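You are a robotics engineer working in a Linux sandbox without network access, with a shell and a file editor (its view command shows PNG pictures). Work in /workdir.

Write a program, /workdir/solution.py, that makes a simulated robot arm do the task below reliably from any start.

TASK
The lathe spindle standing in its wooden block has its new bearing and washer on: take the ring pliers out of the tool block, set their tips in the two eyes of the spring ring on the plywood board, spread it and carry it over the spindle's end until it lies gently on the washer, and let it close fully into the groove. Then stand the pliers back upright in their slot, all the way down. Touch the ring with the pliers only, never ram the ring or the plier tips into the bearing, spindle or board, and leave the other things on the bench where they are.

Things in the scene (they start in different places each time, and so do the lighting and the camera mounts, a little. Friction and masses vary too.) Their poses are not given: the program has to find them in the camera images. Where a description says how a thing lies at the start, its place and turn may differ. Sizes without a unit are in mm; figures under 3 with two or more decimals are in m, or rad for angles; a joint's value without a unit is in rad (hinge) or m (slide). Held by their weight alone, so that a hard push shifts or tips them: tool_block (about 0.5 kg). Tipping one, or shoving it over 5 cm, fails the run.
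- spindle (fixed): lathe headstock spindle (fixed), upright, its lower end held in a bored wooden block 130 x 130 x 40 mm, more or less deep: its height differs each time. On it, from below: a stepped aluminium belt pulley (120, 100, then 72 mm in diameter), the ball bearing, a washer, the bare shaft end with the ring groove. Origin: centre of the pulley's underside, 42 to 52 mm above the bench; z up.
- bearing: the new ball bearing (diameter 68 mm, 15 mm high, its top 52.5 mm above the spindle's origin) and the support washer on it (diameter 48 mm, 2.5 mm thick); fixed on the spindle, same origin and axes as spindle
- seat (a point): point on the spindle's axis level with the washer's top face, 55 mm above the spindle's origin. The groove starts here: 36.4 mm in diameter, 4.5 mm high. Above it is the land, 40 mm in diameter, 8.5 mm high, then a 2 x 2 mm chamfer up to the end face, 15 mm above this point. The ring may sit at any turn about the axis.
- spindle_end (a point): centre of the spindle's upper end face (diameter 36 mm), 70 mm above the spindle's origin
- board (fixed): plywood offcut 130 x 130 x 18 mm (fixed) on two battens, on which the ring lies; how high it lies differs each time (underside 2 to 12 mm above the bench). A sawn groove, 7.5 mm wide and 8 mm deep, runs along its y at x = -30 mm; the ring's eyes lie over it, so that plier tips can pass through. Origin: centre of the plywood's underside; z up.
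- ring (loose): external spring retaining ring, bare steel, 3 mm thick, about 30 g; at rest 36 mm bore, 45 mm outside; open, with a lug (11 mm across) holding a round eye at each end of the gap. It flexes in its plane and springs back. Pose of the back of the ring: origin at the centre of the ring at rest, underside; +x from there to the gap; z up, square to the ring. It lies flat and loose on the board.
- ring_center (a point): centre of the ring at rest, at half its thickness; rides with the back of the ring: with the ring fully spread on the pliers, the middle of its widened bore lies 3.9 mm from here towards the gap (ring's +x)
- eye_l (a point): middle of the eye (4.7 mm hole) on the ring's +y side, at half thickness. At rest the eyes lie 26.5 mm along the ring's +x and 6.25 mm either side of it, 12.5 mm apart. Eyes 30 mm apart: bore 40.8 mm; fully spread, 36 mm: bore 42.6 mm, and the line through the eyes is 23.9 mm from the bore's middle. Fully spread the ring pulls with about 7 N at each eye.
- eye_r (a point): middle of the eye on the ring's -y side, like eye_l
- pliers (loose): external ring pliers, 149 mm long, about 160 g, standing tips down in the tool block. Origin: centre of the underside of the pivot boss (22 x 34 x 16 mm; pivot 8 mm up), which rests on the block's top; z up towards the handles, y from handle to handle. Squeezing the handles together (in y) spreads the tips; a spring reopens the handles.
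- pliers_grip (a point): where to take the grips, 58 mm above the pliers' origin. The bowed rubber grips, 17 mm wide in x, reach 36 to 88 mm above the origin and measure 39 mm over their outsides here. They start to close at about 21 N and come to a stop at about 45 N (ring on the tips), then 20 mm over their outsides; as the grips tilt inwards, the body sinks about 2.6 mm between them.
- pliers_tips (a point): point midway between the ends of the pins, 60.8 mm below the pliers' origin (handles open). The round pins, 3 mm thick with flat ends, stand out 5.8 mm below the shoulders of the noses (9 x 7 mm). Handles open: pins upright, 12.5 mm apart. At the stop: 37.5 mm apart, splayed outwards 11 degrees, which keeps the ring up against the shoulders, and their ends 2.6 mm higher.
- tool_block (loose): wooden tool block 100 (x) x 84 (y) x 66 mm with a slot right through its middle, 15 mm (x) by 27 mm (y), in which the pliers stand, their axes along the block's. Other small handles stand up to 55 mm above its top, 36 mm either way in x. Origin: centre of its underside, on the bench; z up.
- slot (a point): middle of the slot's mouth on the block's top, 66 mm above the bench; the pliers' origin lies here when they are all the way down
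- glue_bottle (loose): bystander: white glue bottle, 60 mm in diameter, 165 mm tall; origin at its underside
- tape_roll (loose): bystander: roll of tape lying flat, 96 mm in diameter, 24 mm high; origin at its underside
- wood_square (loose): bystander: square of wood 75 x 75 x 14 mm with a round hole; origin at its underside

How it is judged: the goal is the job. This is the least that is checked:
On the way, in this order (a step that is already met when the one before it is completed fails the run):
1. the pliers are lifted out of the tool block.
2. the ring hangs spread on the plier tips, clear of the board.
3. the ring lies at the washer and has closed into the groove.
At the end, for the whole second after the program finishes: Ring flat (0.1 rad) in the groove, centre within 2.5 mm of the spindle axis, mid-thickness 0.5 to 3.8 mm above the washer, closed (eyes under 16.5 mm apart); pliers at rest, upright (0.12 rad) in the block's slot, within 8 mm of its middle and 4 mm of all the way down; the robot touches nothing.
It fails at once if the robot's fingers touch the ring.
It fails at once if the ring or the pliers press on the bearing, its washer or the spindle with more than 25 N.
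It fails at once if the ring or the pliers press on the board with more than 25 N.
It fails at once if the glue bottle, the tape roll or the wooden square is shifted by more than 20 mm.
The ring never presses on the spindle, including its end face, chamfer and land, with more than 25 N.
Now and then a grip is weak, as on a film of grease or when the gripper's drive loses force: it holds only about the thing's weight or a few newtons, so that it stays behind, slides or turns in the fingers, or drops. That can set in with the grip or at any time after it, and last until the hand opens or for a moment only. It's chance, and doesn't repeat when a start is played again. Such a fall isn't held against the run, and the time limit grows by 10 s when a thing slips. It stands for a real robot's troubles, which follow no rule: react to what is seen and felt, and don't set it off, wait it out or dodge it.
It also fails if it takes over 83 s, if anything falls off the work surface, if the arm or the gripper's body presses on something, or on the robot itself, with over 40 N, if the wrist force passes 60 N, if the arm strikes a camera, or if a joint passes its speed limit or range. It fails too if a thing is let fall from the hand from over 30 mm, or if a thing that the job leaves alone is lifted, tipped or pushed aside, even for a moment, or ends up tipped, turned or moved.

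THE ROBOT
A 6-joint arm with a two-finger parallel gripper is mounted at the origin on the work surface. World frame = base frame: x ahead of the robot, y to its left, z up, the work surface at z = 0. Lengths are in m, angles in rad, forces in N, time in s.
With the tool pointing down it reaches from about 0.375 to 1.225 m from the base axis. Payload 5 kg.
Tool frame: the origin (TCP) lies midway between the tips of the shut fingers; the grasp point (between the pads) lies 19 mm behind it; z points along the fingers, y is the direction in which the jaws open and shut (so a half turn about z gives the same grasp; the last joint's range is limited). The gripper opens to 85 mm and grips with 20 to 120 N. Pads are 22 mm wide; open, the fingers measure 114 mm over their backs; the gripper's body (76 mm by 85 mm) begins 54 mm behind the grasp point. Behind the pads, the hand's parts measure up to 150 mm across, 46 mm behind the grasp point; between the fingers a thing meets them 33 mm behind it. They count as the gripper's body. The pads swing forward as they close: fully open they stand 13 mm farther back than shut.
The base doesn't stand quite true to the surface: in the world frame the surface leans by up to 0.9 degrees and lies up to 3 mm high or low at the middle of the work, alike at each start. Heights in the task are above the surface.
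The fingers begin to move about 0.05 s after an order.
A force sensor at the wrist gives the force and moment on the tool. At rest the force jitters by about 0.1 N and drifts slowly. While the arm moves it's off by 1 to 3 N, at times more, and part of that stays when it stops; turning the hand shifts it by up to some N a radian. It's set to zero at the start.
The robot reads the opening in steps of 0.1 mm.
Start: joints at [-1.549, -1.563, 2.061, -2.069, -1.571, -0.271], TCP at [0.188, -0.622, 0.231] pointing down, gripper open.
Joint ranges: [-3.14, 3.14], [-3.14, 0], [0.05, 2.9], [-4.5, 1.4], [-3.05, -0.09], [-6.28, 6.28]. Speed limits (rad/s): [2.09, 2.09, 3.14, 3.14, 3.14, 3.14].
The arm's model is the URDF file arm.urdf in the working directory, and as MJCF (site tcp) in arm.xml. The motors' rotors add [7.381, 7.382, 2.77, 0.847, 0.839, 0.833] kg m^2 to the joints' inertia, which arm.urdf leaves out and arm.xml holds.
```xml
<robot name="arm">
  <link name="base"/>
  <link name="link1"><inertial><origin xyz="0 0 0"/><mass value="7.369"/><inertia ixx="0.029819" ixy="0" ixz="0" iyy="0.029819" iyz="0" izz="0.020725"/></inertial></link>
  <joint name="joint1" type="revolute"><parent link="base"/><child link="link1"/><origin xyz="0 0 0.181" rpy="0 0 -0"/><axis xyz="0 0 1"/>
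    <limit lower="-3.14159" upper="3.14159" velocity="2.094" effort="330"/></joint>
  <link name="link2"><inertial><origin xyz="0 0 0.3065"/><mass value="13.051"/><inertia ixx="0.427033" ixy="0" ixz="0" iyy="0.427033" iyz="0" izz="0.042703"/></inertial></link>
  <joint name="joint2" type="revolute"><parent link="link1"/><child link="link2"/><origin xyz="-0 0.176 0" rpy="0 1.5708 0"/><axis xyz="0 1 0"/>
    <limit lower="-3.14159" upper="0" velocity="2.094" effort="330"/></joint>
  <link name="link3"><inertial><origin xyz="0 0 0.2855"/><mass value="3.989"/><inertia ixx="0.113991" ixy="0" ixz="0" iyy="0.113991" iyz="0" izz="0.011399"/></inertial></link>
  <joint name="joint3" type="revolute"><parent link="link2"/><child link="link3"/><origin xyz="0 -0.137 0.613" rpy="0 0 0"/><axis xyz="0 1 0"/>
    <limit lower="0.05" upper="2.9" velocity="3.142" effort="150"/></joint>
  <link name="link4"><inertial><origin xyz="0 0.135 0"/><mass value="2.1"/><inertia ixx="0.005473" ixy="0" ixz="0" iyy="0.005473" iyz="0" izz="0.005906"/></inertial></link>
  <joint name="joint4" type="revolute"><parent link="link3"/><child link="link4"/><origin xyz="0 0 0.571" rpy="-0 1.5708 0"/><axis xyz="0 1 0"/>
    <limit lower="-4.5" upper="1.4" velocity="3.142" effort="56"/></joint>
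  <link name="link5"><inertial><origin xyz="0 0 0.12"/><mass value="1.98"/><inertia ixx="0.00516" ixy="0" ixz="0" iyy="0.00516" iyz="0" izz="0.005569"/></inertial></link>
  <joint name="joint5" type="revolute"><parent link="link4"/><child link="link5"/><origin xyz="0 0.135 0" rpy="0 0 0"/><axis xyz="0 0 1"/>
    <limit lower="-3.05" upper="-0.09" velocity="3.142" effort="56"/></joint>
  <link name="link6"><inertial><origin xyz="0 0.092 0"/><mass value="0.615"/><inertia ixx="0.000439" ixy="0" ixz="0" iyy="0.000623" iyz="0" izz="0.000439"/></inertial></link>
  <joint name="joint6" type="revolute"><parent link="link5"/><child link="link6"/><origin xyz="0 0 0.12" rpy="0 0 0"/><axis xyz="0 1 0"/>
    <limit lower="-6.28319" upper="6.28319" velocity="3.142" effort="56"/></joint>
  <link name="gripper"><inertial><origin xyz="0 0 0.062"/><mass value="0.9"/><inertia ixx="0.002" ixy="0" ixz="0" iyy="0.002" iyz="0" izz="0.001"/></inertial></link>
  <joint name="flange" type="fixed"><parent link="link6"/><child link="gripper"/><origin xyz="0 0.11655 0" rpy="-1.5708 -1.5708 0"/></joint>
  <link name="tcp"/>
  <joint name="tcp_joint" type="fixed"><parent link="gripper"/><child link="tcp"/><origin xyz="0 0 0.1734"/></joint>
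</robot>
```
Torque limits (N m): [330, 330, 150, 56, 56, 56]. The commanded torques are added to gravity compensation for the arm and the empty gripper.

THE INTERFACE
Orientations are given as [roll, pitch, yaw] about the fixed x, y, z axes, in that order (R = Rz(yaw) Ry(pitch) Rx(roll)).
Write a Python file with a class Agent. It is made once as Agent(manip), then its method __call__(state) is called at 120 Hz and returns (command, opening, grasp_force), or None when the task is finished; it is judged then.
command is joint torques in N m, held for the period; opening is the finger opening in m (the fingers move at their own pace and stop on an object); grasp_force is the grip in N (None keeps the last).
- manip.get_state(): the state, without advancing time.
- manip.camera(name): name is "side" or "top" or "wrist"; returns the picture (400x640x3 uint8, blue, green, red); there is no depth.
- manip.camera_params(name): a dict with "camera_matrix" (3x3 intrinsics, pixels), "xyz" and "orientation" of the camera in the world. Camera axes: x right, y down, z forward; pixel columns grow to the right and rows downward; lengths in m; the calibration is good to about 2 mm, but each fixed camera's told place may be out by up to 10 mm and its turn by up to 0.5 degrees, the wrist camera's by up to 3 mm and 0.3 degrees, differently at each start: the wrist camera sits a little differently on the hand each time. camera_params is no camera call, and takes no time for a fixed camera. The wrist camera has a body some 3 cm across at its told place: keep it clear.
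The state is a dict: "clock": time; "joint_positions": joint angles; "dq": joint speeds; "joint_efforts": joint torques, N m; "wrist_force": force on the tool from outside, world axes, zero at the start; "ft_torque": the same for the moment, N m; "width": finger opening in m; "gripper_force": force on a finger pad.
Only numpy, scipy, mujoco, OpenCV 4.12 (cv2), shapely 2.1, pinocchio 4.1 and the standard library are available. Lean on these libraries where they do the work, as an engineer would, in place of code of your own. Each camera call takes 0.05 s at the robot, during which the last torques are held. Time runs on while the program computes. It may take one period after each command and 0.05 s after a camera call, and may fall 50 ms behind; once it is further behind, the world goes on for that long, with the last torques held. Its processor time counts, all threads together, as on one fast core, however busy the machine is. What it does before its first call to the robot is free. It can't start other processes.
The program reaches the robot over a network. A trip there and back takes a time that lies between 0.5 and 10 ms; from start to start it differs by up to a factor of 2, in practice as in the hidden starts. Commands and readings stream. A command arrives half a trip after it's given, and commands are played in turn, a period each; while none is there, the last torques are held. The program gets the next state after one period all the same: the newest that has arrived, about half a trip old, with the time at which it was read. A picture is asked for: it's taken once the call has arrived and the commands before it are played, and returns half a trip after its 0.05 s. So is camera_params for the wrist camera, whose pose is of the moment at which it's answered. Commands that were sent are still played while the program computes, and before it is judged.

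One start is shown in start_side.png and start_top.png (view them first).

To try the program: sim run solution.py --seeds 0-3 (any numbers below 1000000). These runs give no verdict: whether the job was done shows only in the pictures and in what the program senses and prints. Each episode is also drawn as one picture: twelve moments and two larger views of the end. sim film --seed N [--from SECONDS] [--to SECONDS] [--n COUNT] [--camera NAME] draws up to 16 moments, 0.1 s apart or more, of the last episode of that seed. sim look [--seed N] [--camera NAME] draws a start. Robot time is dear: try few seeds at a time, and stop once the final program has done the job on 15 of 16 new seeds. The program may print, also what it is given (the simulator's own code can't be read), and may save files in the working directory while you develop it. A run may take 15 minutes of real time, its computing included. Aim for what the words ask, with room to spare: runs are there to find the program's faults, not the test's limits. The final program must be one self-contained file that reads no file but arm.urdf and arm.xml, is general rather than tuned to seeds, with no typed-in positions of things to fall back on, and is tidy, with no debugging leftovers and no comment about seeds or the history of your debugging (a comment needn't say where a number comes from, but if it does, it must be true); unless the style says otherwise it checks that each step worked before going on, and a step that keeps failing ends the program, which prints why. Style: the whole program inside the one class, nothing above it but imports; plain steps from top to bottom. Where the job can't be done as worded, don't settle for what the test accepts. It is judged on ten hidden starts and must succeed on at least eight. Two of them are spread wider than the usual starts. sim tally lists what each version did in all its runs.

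View /workdir/start_side.png

View /workdir/start_top.png

```bash
cd /workdir; ls -la; cat arm.xml; sim --help; nproc; python3 -V
```

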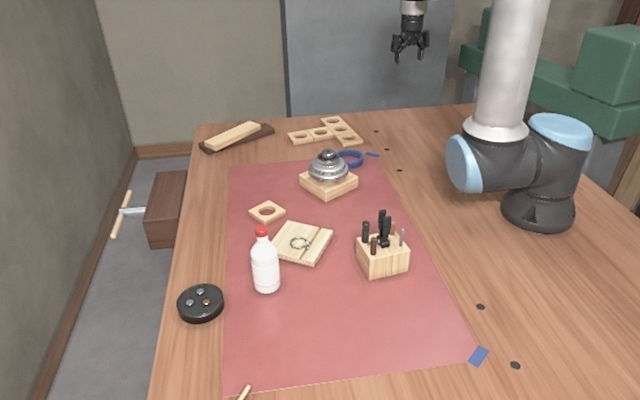

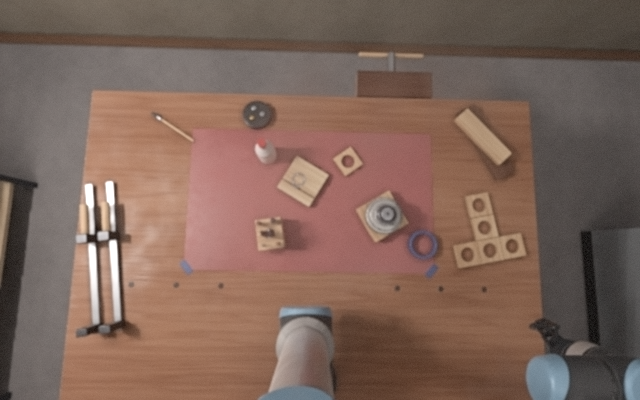

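```text
total 648
drwxr-xr-x  3 agent agent   4096 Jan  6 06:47 .
drwxr-xr-x 23 root  root    4096 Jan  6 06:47 ..
-rw-r--r--  1 agent agent   2861 Jan  1  1970 arm.urdf
-rw-r--r--  1 agent agent   1916 Jan  1  1970 arm.xml
drwxr-xr-x  2 agent agent   4096 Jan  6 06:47 pics
-rw-r--r--  1 agent agent 314153 Jan  1  1970 start_side.png
-rw-r--r--  1 agent agent 324450 Jan  1  1970 start_top.png
<mujoco model="arm">
  <compiler angle="radian" eulerseq="XYZ"/>
  <worldbody>
    <body name="link1" pos="0 0 0.181" euler="0 0 -0">
      <joint name="joint1" axis="0 0 1" range="-3.14159 3.14159" armature="7.38"/>
      <inertial pos="0 0 0" mass="7.369" fullinertia="0.029819 0.029819 0.020725 0 0 0"/>
      <body name="link2" pos="-0 0.176 0" euler="0 1.5708 0">
        <joint name="joint2" axis="0 1 0" range="-3.14159 0" armature="7.38"/>
        <inertial pos="0 0 0.3065" mass="13.051" fullinertia="0.427033 0.427033 0.042703 0 0 0"/>
        <body name="link3" pos="0 -0.137 0.613" euler="0 0 0">
          <joint name="joint3" axis="0 1 0" range="0.05 2.9" armature="2.77"/>
          <inertial pos="0 0 0.2855" mass="3.989" fullinertia="0.113991 0.113991 0.011399 0 0 0"/>
          <body name="link4" pos="0 0 0.571" euler="-0 1.5708 0">
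            <joint name="joint4" axis="0 1 0" range="-4.5 1.4" armature="0.847"/>
            <inertial pos="0 0.135 0" mass="2.1" fullinertia="0.005473 0.005473 0.005906 0 0 0"/>
            <body name="link5" pos="0 0.135 0" euler="0 0 0">
              <joint name="joint5" axis="0 0 1" range="-3.05 -0.09" armature="0.839"/>
              <inertial pos="0 0 0.12" mass="1.98" fullinertia="0.00516 0.00516 0.005569 0 0 0"/>
              <body name="link6" pos="0 0 0.12" euler="0 0 0">
                <joint name="joint6" axis="0 1 0" range="-6.28319 6.28319" armature="0.833"/>
                <inertial pos="0 0.092 0" mass="0.615" fullinertia="0.000439 0.000623 0.000439 0 0 0"/>
                <body name="gripper" pos="0 0.11655 0" euler="-1.5708 -1.5708 0">
                  <inertial pos="0 0 0.062" mass="0.9" diaginertia="0.002 0.002 0.001"/>
                  <site name="tcp" pos="0 0 0.1734"/>
                </body>
              </body>
            </body>
          </body>
        </body>
      </body>
    </body>
  </worldbody>
</mujoco>usage: sim [-h] {run,look,film,tally} ...

positional arguments:
  {run,look,film,tally}

options:
  -h, --help            show this help message and exit
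4
Python 3.13.15
```

```bash
cd /workdir; for c in run look film tally; do sim $c --help; done; ls pics; for s in 0 1 2 3; do sim look --seed $s; done; sim look --seed 0 --camera wrist; ls pics
```

```text
usage: sim run [-h] [--seeds SEEDS] [--film] program

positional arguments:
  program

options:
  -h, --help     show this help message and exit
  --seeds SEEDS
  --film
usage: sim look [-h] [--seed SEED] [--camera CAMERA]

options:
  -h, --help       show this help message and exit
  --seed SEED
  --camera CAMERA
usage: sim film [-h] [--seed SEED] [--from START] [--to STOP] [--n N]
                [--camera CAMERA]

options:
  -h, --help       show this help message and exit
  --seed SEED
  --from START
  --to STOP
  --n N
  --camera CAMERA
usage: sim tally [-h] [program]

positional arguments:
  program

options:
  -h, --help  show this help message and exit
picture: /workdir/pics/look_1.png
picture: /workdir/pics/look_2.png
picture: /workdir/pics/look_3.png
picture: /workdir/pics/look_4.png
picture: /workdir/pics/look_5.png
look_1.png
look_2.png
look_3.png
look_4.png
look_5.png
```

View /workdir/pics/look_1.png

View /workdir/pics/look_2.png

View /workdir/pics/look_3.png

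View /workdir/pics/look_5.png

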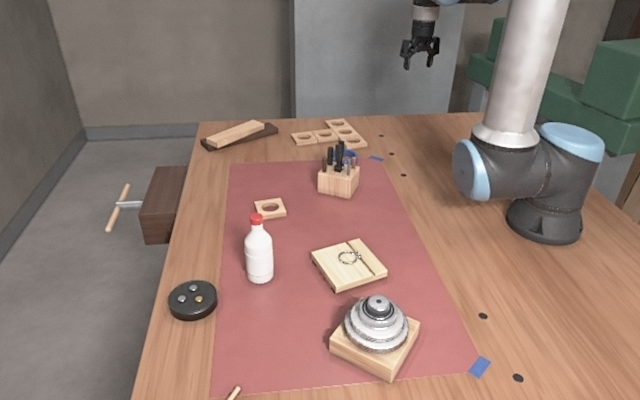

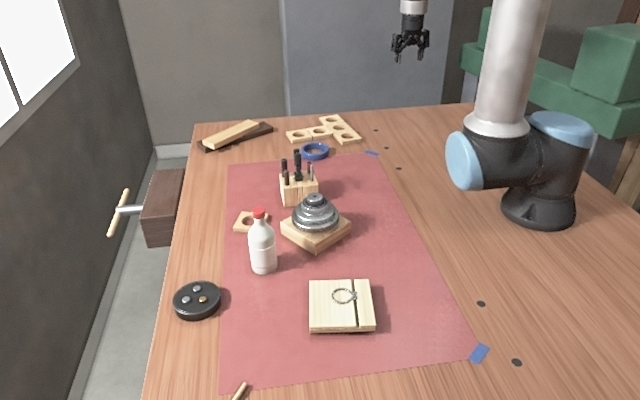

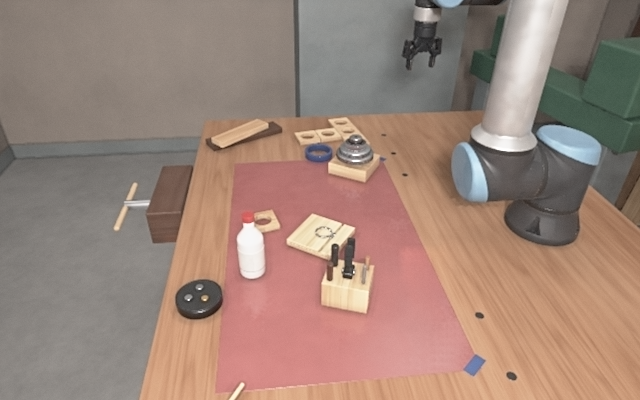

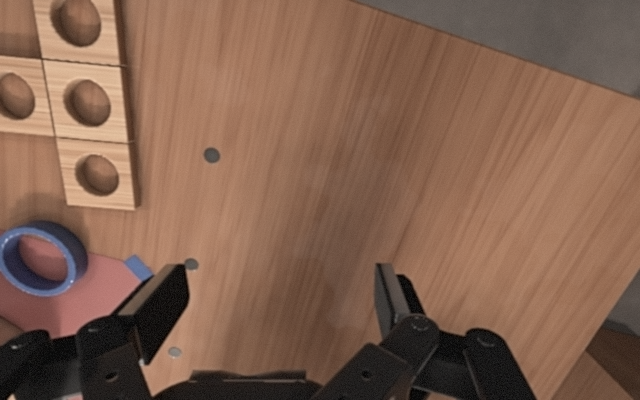

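```bash
mkdir -p /workdir/dev/data; cd /workdir; cat > dev/probe0.py <<'E'
import numpy as np, cv2, pickle, time, os, glob
class Agent:
    def __init__(s, manip):
        s.m=manip
    def __call__(s, st):
        d={'state':st}
        for c in ('top','side','wrist'):
            d[c]=(s.m.camera(c), s.m.camera_params(c))
            print(c,d[c][1])
        print(st)
        pickle.dump(d,open('/workdir/dev/data/start_%d.pkl'%int(time.time()*1000),'wb'))
        return None
E
time sim run dev/probe0.py --seeds 0-1; ls dev/data pics
```

```text
seed 0: ran (1.47 s)
  peaks (forces smoothed over 0.04 s; joint_speed as a share of its limit): {'wrist_N': 0.37, 'joint_speed': 0.0}
  printed:
    top {'camera_matrix': array([[353.88058837,   0.        , 321.38235698],
           [  0.        , 353.88058837, 200.36891102],
           [  0.        ,   0.        ,   1.        ]]), 'xyz': array([ 0.4317256 , -0.03084402,  1.22459684]), 'orientation': array([-2.98771577e+00, -1.61000075e-03, -1.58093944e+00])}
    side {'camera_matrix': array([[456.88560377,   0.        , 317.88634196],
           [  0.        , 456.88560377, 197.9440405 ],
           [  0.        ,   0.        ,   1.        ]]), 'xyz': array([0.73836143, 0.92416344, 0.70288016]), 'orientation': array([-2.1367383 , -0.0277548 ,  3.02212529])}
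    wrist {'camera_matrix': array([[321.62118708,   0.        , 328.73564575],
           [  0.        , 321.62118708, 197.49418859],
           [  0.        ,   0.        ,   1.        ]]), 'xyz': array([ 0.18795964, -0.70622934,  0.37380185]), 'orientation': array([ 2.82135593e+00,  5.09923529e-04, -2.84850321e+00])}
    {'clock': 0.0, 'joint_positions': array([-1.54900909, -1.56291969,  2.06205082, -2.06851694, -1.57080112,
           -0.27101613]), 'dq': array([ 9.67936233e-04, -5.67323445e-04, -1.95555855e-03, -8.08371464e-04,
           -1.61745502e-03, -6.34063476e-05]), 'joint_efforts': array([ 3.32155663e-01, -4.20989392e+01, -4.14304340e+01, -4.14696232e+00,
            8.32739792e-03,  1.36326716e-02]), 'wrist_force': array([0., 0., 0.]), 'ft_torque': array([-3.40108678e-05, -4.78543776e-04,  2.89476107e-04]), 'gripper_force': 0.0, 'width': 0.08540999999999999}
seed 1: ran (1.48 s)
  peaks (forces smoothed over 0.04 s; joint_speed as a share of its limit): {'wrist_N': 0.37, 'joint_speed': 0.0}
  printed:
    top {'camera_matrix': array([[353.88058837,   0.        , 321.38235698],
           [  0.        , 353.88058837, 200.36891102],
           [  0.        ,   0.        ,   1.        ]]), 'xyz': array([ 0.40940238, -0.01876051,  1.24264147]), 'orientation': array([-2.97882604,  0.00660135, -1.59061201])}
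    side {'camera_matrix': array([[456.88560377,   0.        , 317.88634196],
           [  0.        , 456.88560377, 197.9440405 ],
           [  0.        ,   0.        ,   1.        ]]), 'xyz': array([0.73814747, 0.9380774 , 0.71778035]), 'orientation': array([-2.14292424,  0.01037653,  2.9932712 ])}
    wrist {'camera_matrix': array([[321.62118708,   0.        , 328.73564575],
           [  0.        , 321.62118708, 197.49418859],
           [  0.        ,   0.        ,   1.        ]]), 'xyz': array([ 0.18795749, -0.70623003,  0.3737992 ]), 'orientation': array([ 2.82135615e+00,  5.10475871e-04, -2.84850315e+00])}
    {'clock': 0.0, 'joint_positions': array([-1.54900153, -1.56291277,  2.06204029, -2.06852446, -1.57079899,
           -0.27099615]), 'dq': array([-3.66652077e-04,  3.73468237e-04, -1.67091387e-03, -8.54758942e-05,
            2.09628766e-03,  1.62053762e-03]), 'joint_efforts': array([ 3.39500729e-01, -4.21433548e+01, -4.14136700e+01, -4.14193221e+00,
            4.57562188e-02,  3.16260741e-02]), 'wrist_force': array([0., 0., 0.]), 'ft_torque': array([0.00554659, 0.00369752, 0.00209002]), 'gripper_force': 0.0, 'width': 0.08540999999999999}
2 run
dev/data:
start_1799218069116.pkl
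start_1799218069252.pkl

pics:
look_1.png
look_2.png
look_3.png
look_4.png
look_5.png

real	0m3.713s
user	0m0.035s
sys	0m0.008s
```

```bash
cd /workdir; cat > dev/a.py <<'E'
import numpy as np, pickle, glob, mujoco, cv2
from scipy.spatial.transform import Rotation as Ro
np.set_printoptions(precision=5,suppress=True)
m=mujoco.MjModel.from_xml_path('arm.xml'); d=mujoco.MjData(m)
for i,f in enumerate(sorted(glob.glob('dev/data/start*'))):
    D=pickle.load(open(f,'rb'))
    d.qpos[:]=D['state']['joint_positions']; mujoco.mj_forward(m,d)
    p=d.site_xpos[0];R=d.site_xmat[0].reshape(3,3)
    c=D['wrist'][1]; Rc=Ro.from_euler('xyz',c['orientation']).as_matrix()
    print(p,R); print(R.T@(c['xyz']-p)); print(R.T@Rc)
    cv2.imwrite(f'pics/t{i}.png',cv2.resize(D['top'][0][90:310,150:480],None,fx=4,fy=4,interpolation=cv2.INTER_CUBIC))
E
python3 dev/a.py
```

View /workdir/pics/t0.png

```text
[ 0.18759 -0.62182  0.23054] [[ 0.28864 -0.95744 -0.00004]
 [-0.95744 -0.28864  0.00142]
 [-0.00137 -0.00037 -1.     ]]
[ 0.08073  0.02396 -0.14338]
[[ 0.00028 -0.94959 -0.31349]
 [ 1.       0.00031 -0.00004]
 [ 0.00014 -0.31349  0.94959]]
[ 0.18759 -0.62182  0.23055] [[ 0.28863 -0.95744 -0.00004]
 [-0.95744 -0.28863  0.00141]
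 [-0.00136 -0.00037 -1.     ]]
[ 0.08072  0.02396 -0.14337]
[[ 0.0003  -0.94959 -0.3135 ]
 [ 1.       0.00032 -0.00004]
 [ 0.00014 -0.3135   0.94959]]
```

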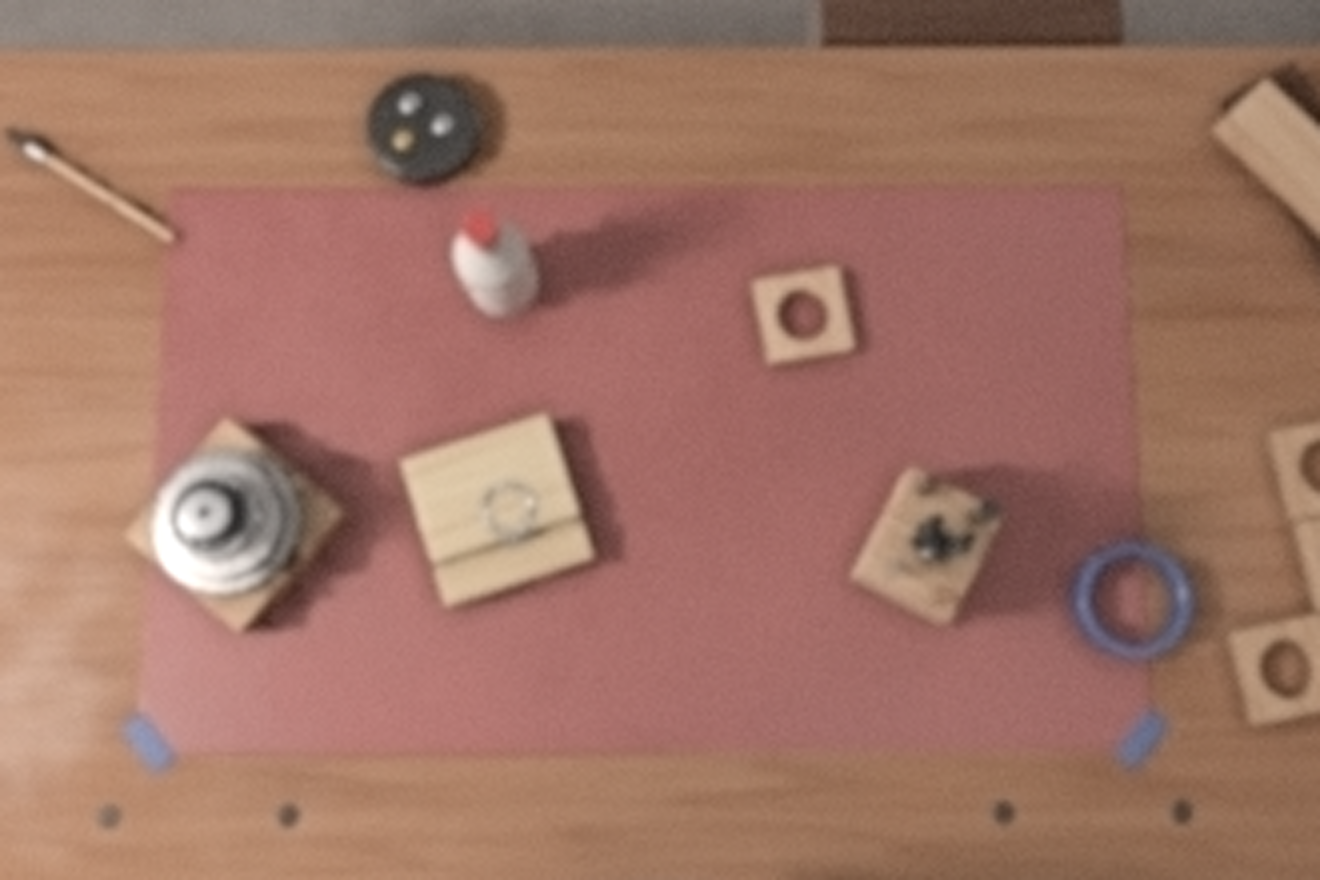

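```bash
cd /workdir; mkdir -p dev/top dev/side; for s in $(seq 0 39); do f=$(sim look --seed $s --camera top | awk '{print $2}'); mv $f dev/top/$s.png; done; python3 - <<'E'
import cv2,numpy as np
ims=[cv2.imread(f'dev/top/{i}.png')[90:310,140:500] for i in range(20)]
cv2.imwrite('pics/m.png',np.vstack([np.hstack(ims[i*4:i*4+4]) for i in range(5)]))
E
```

View /workdir/pics/m.png

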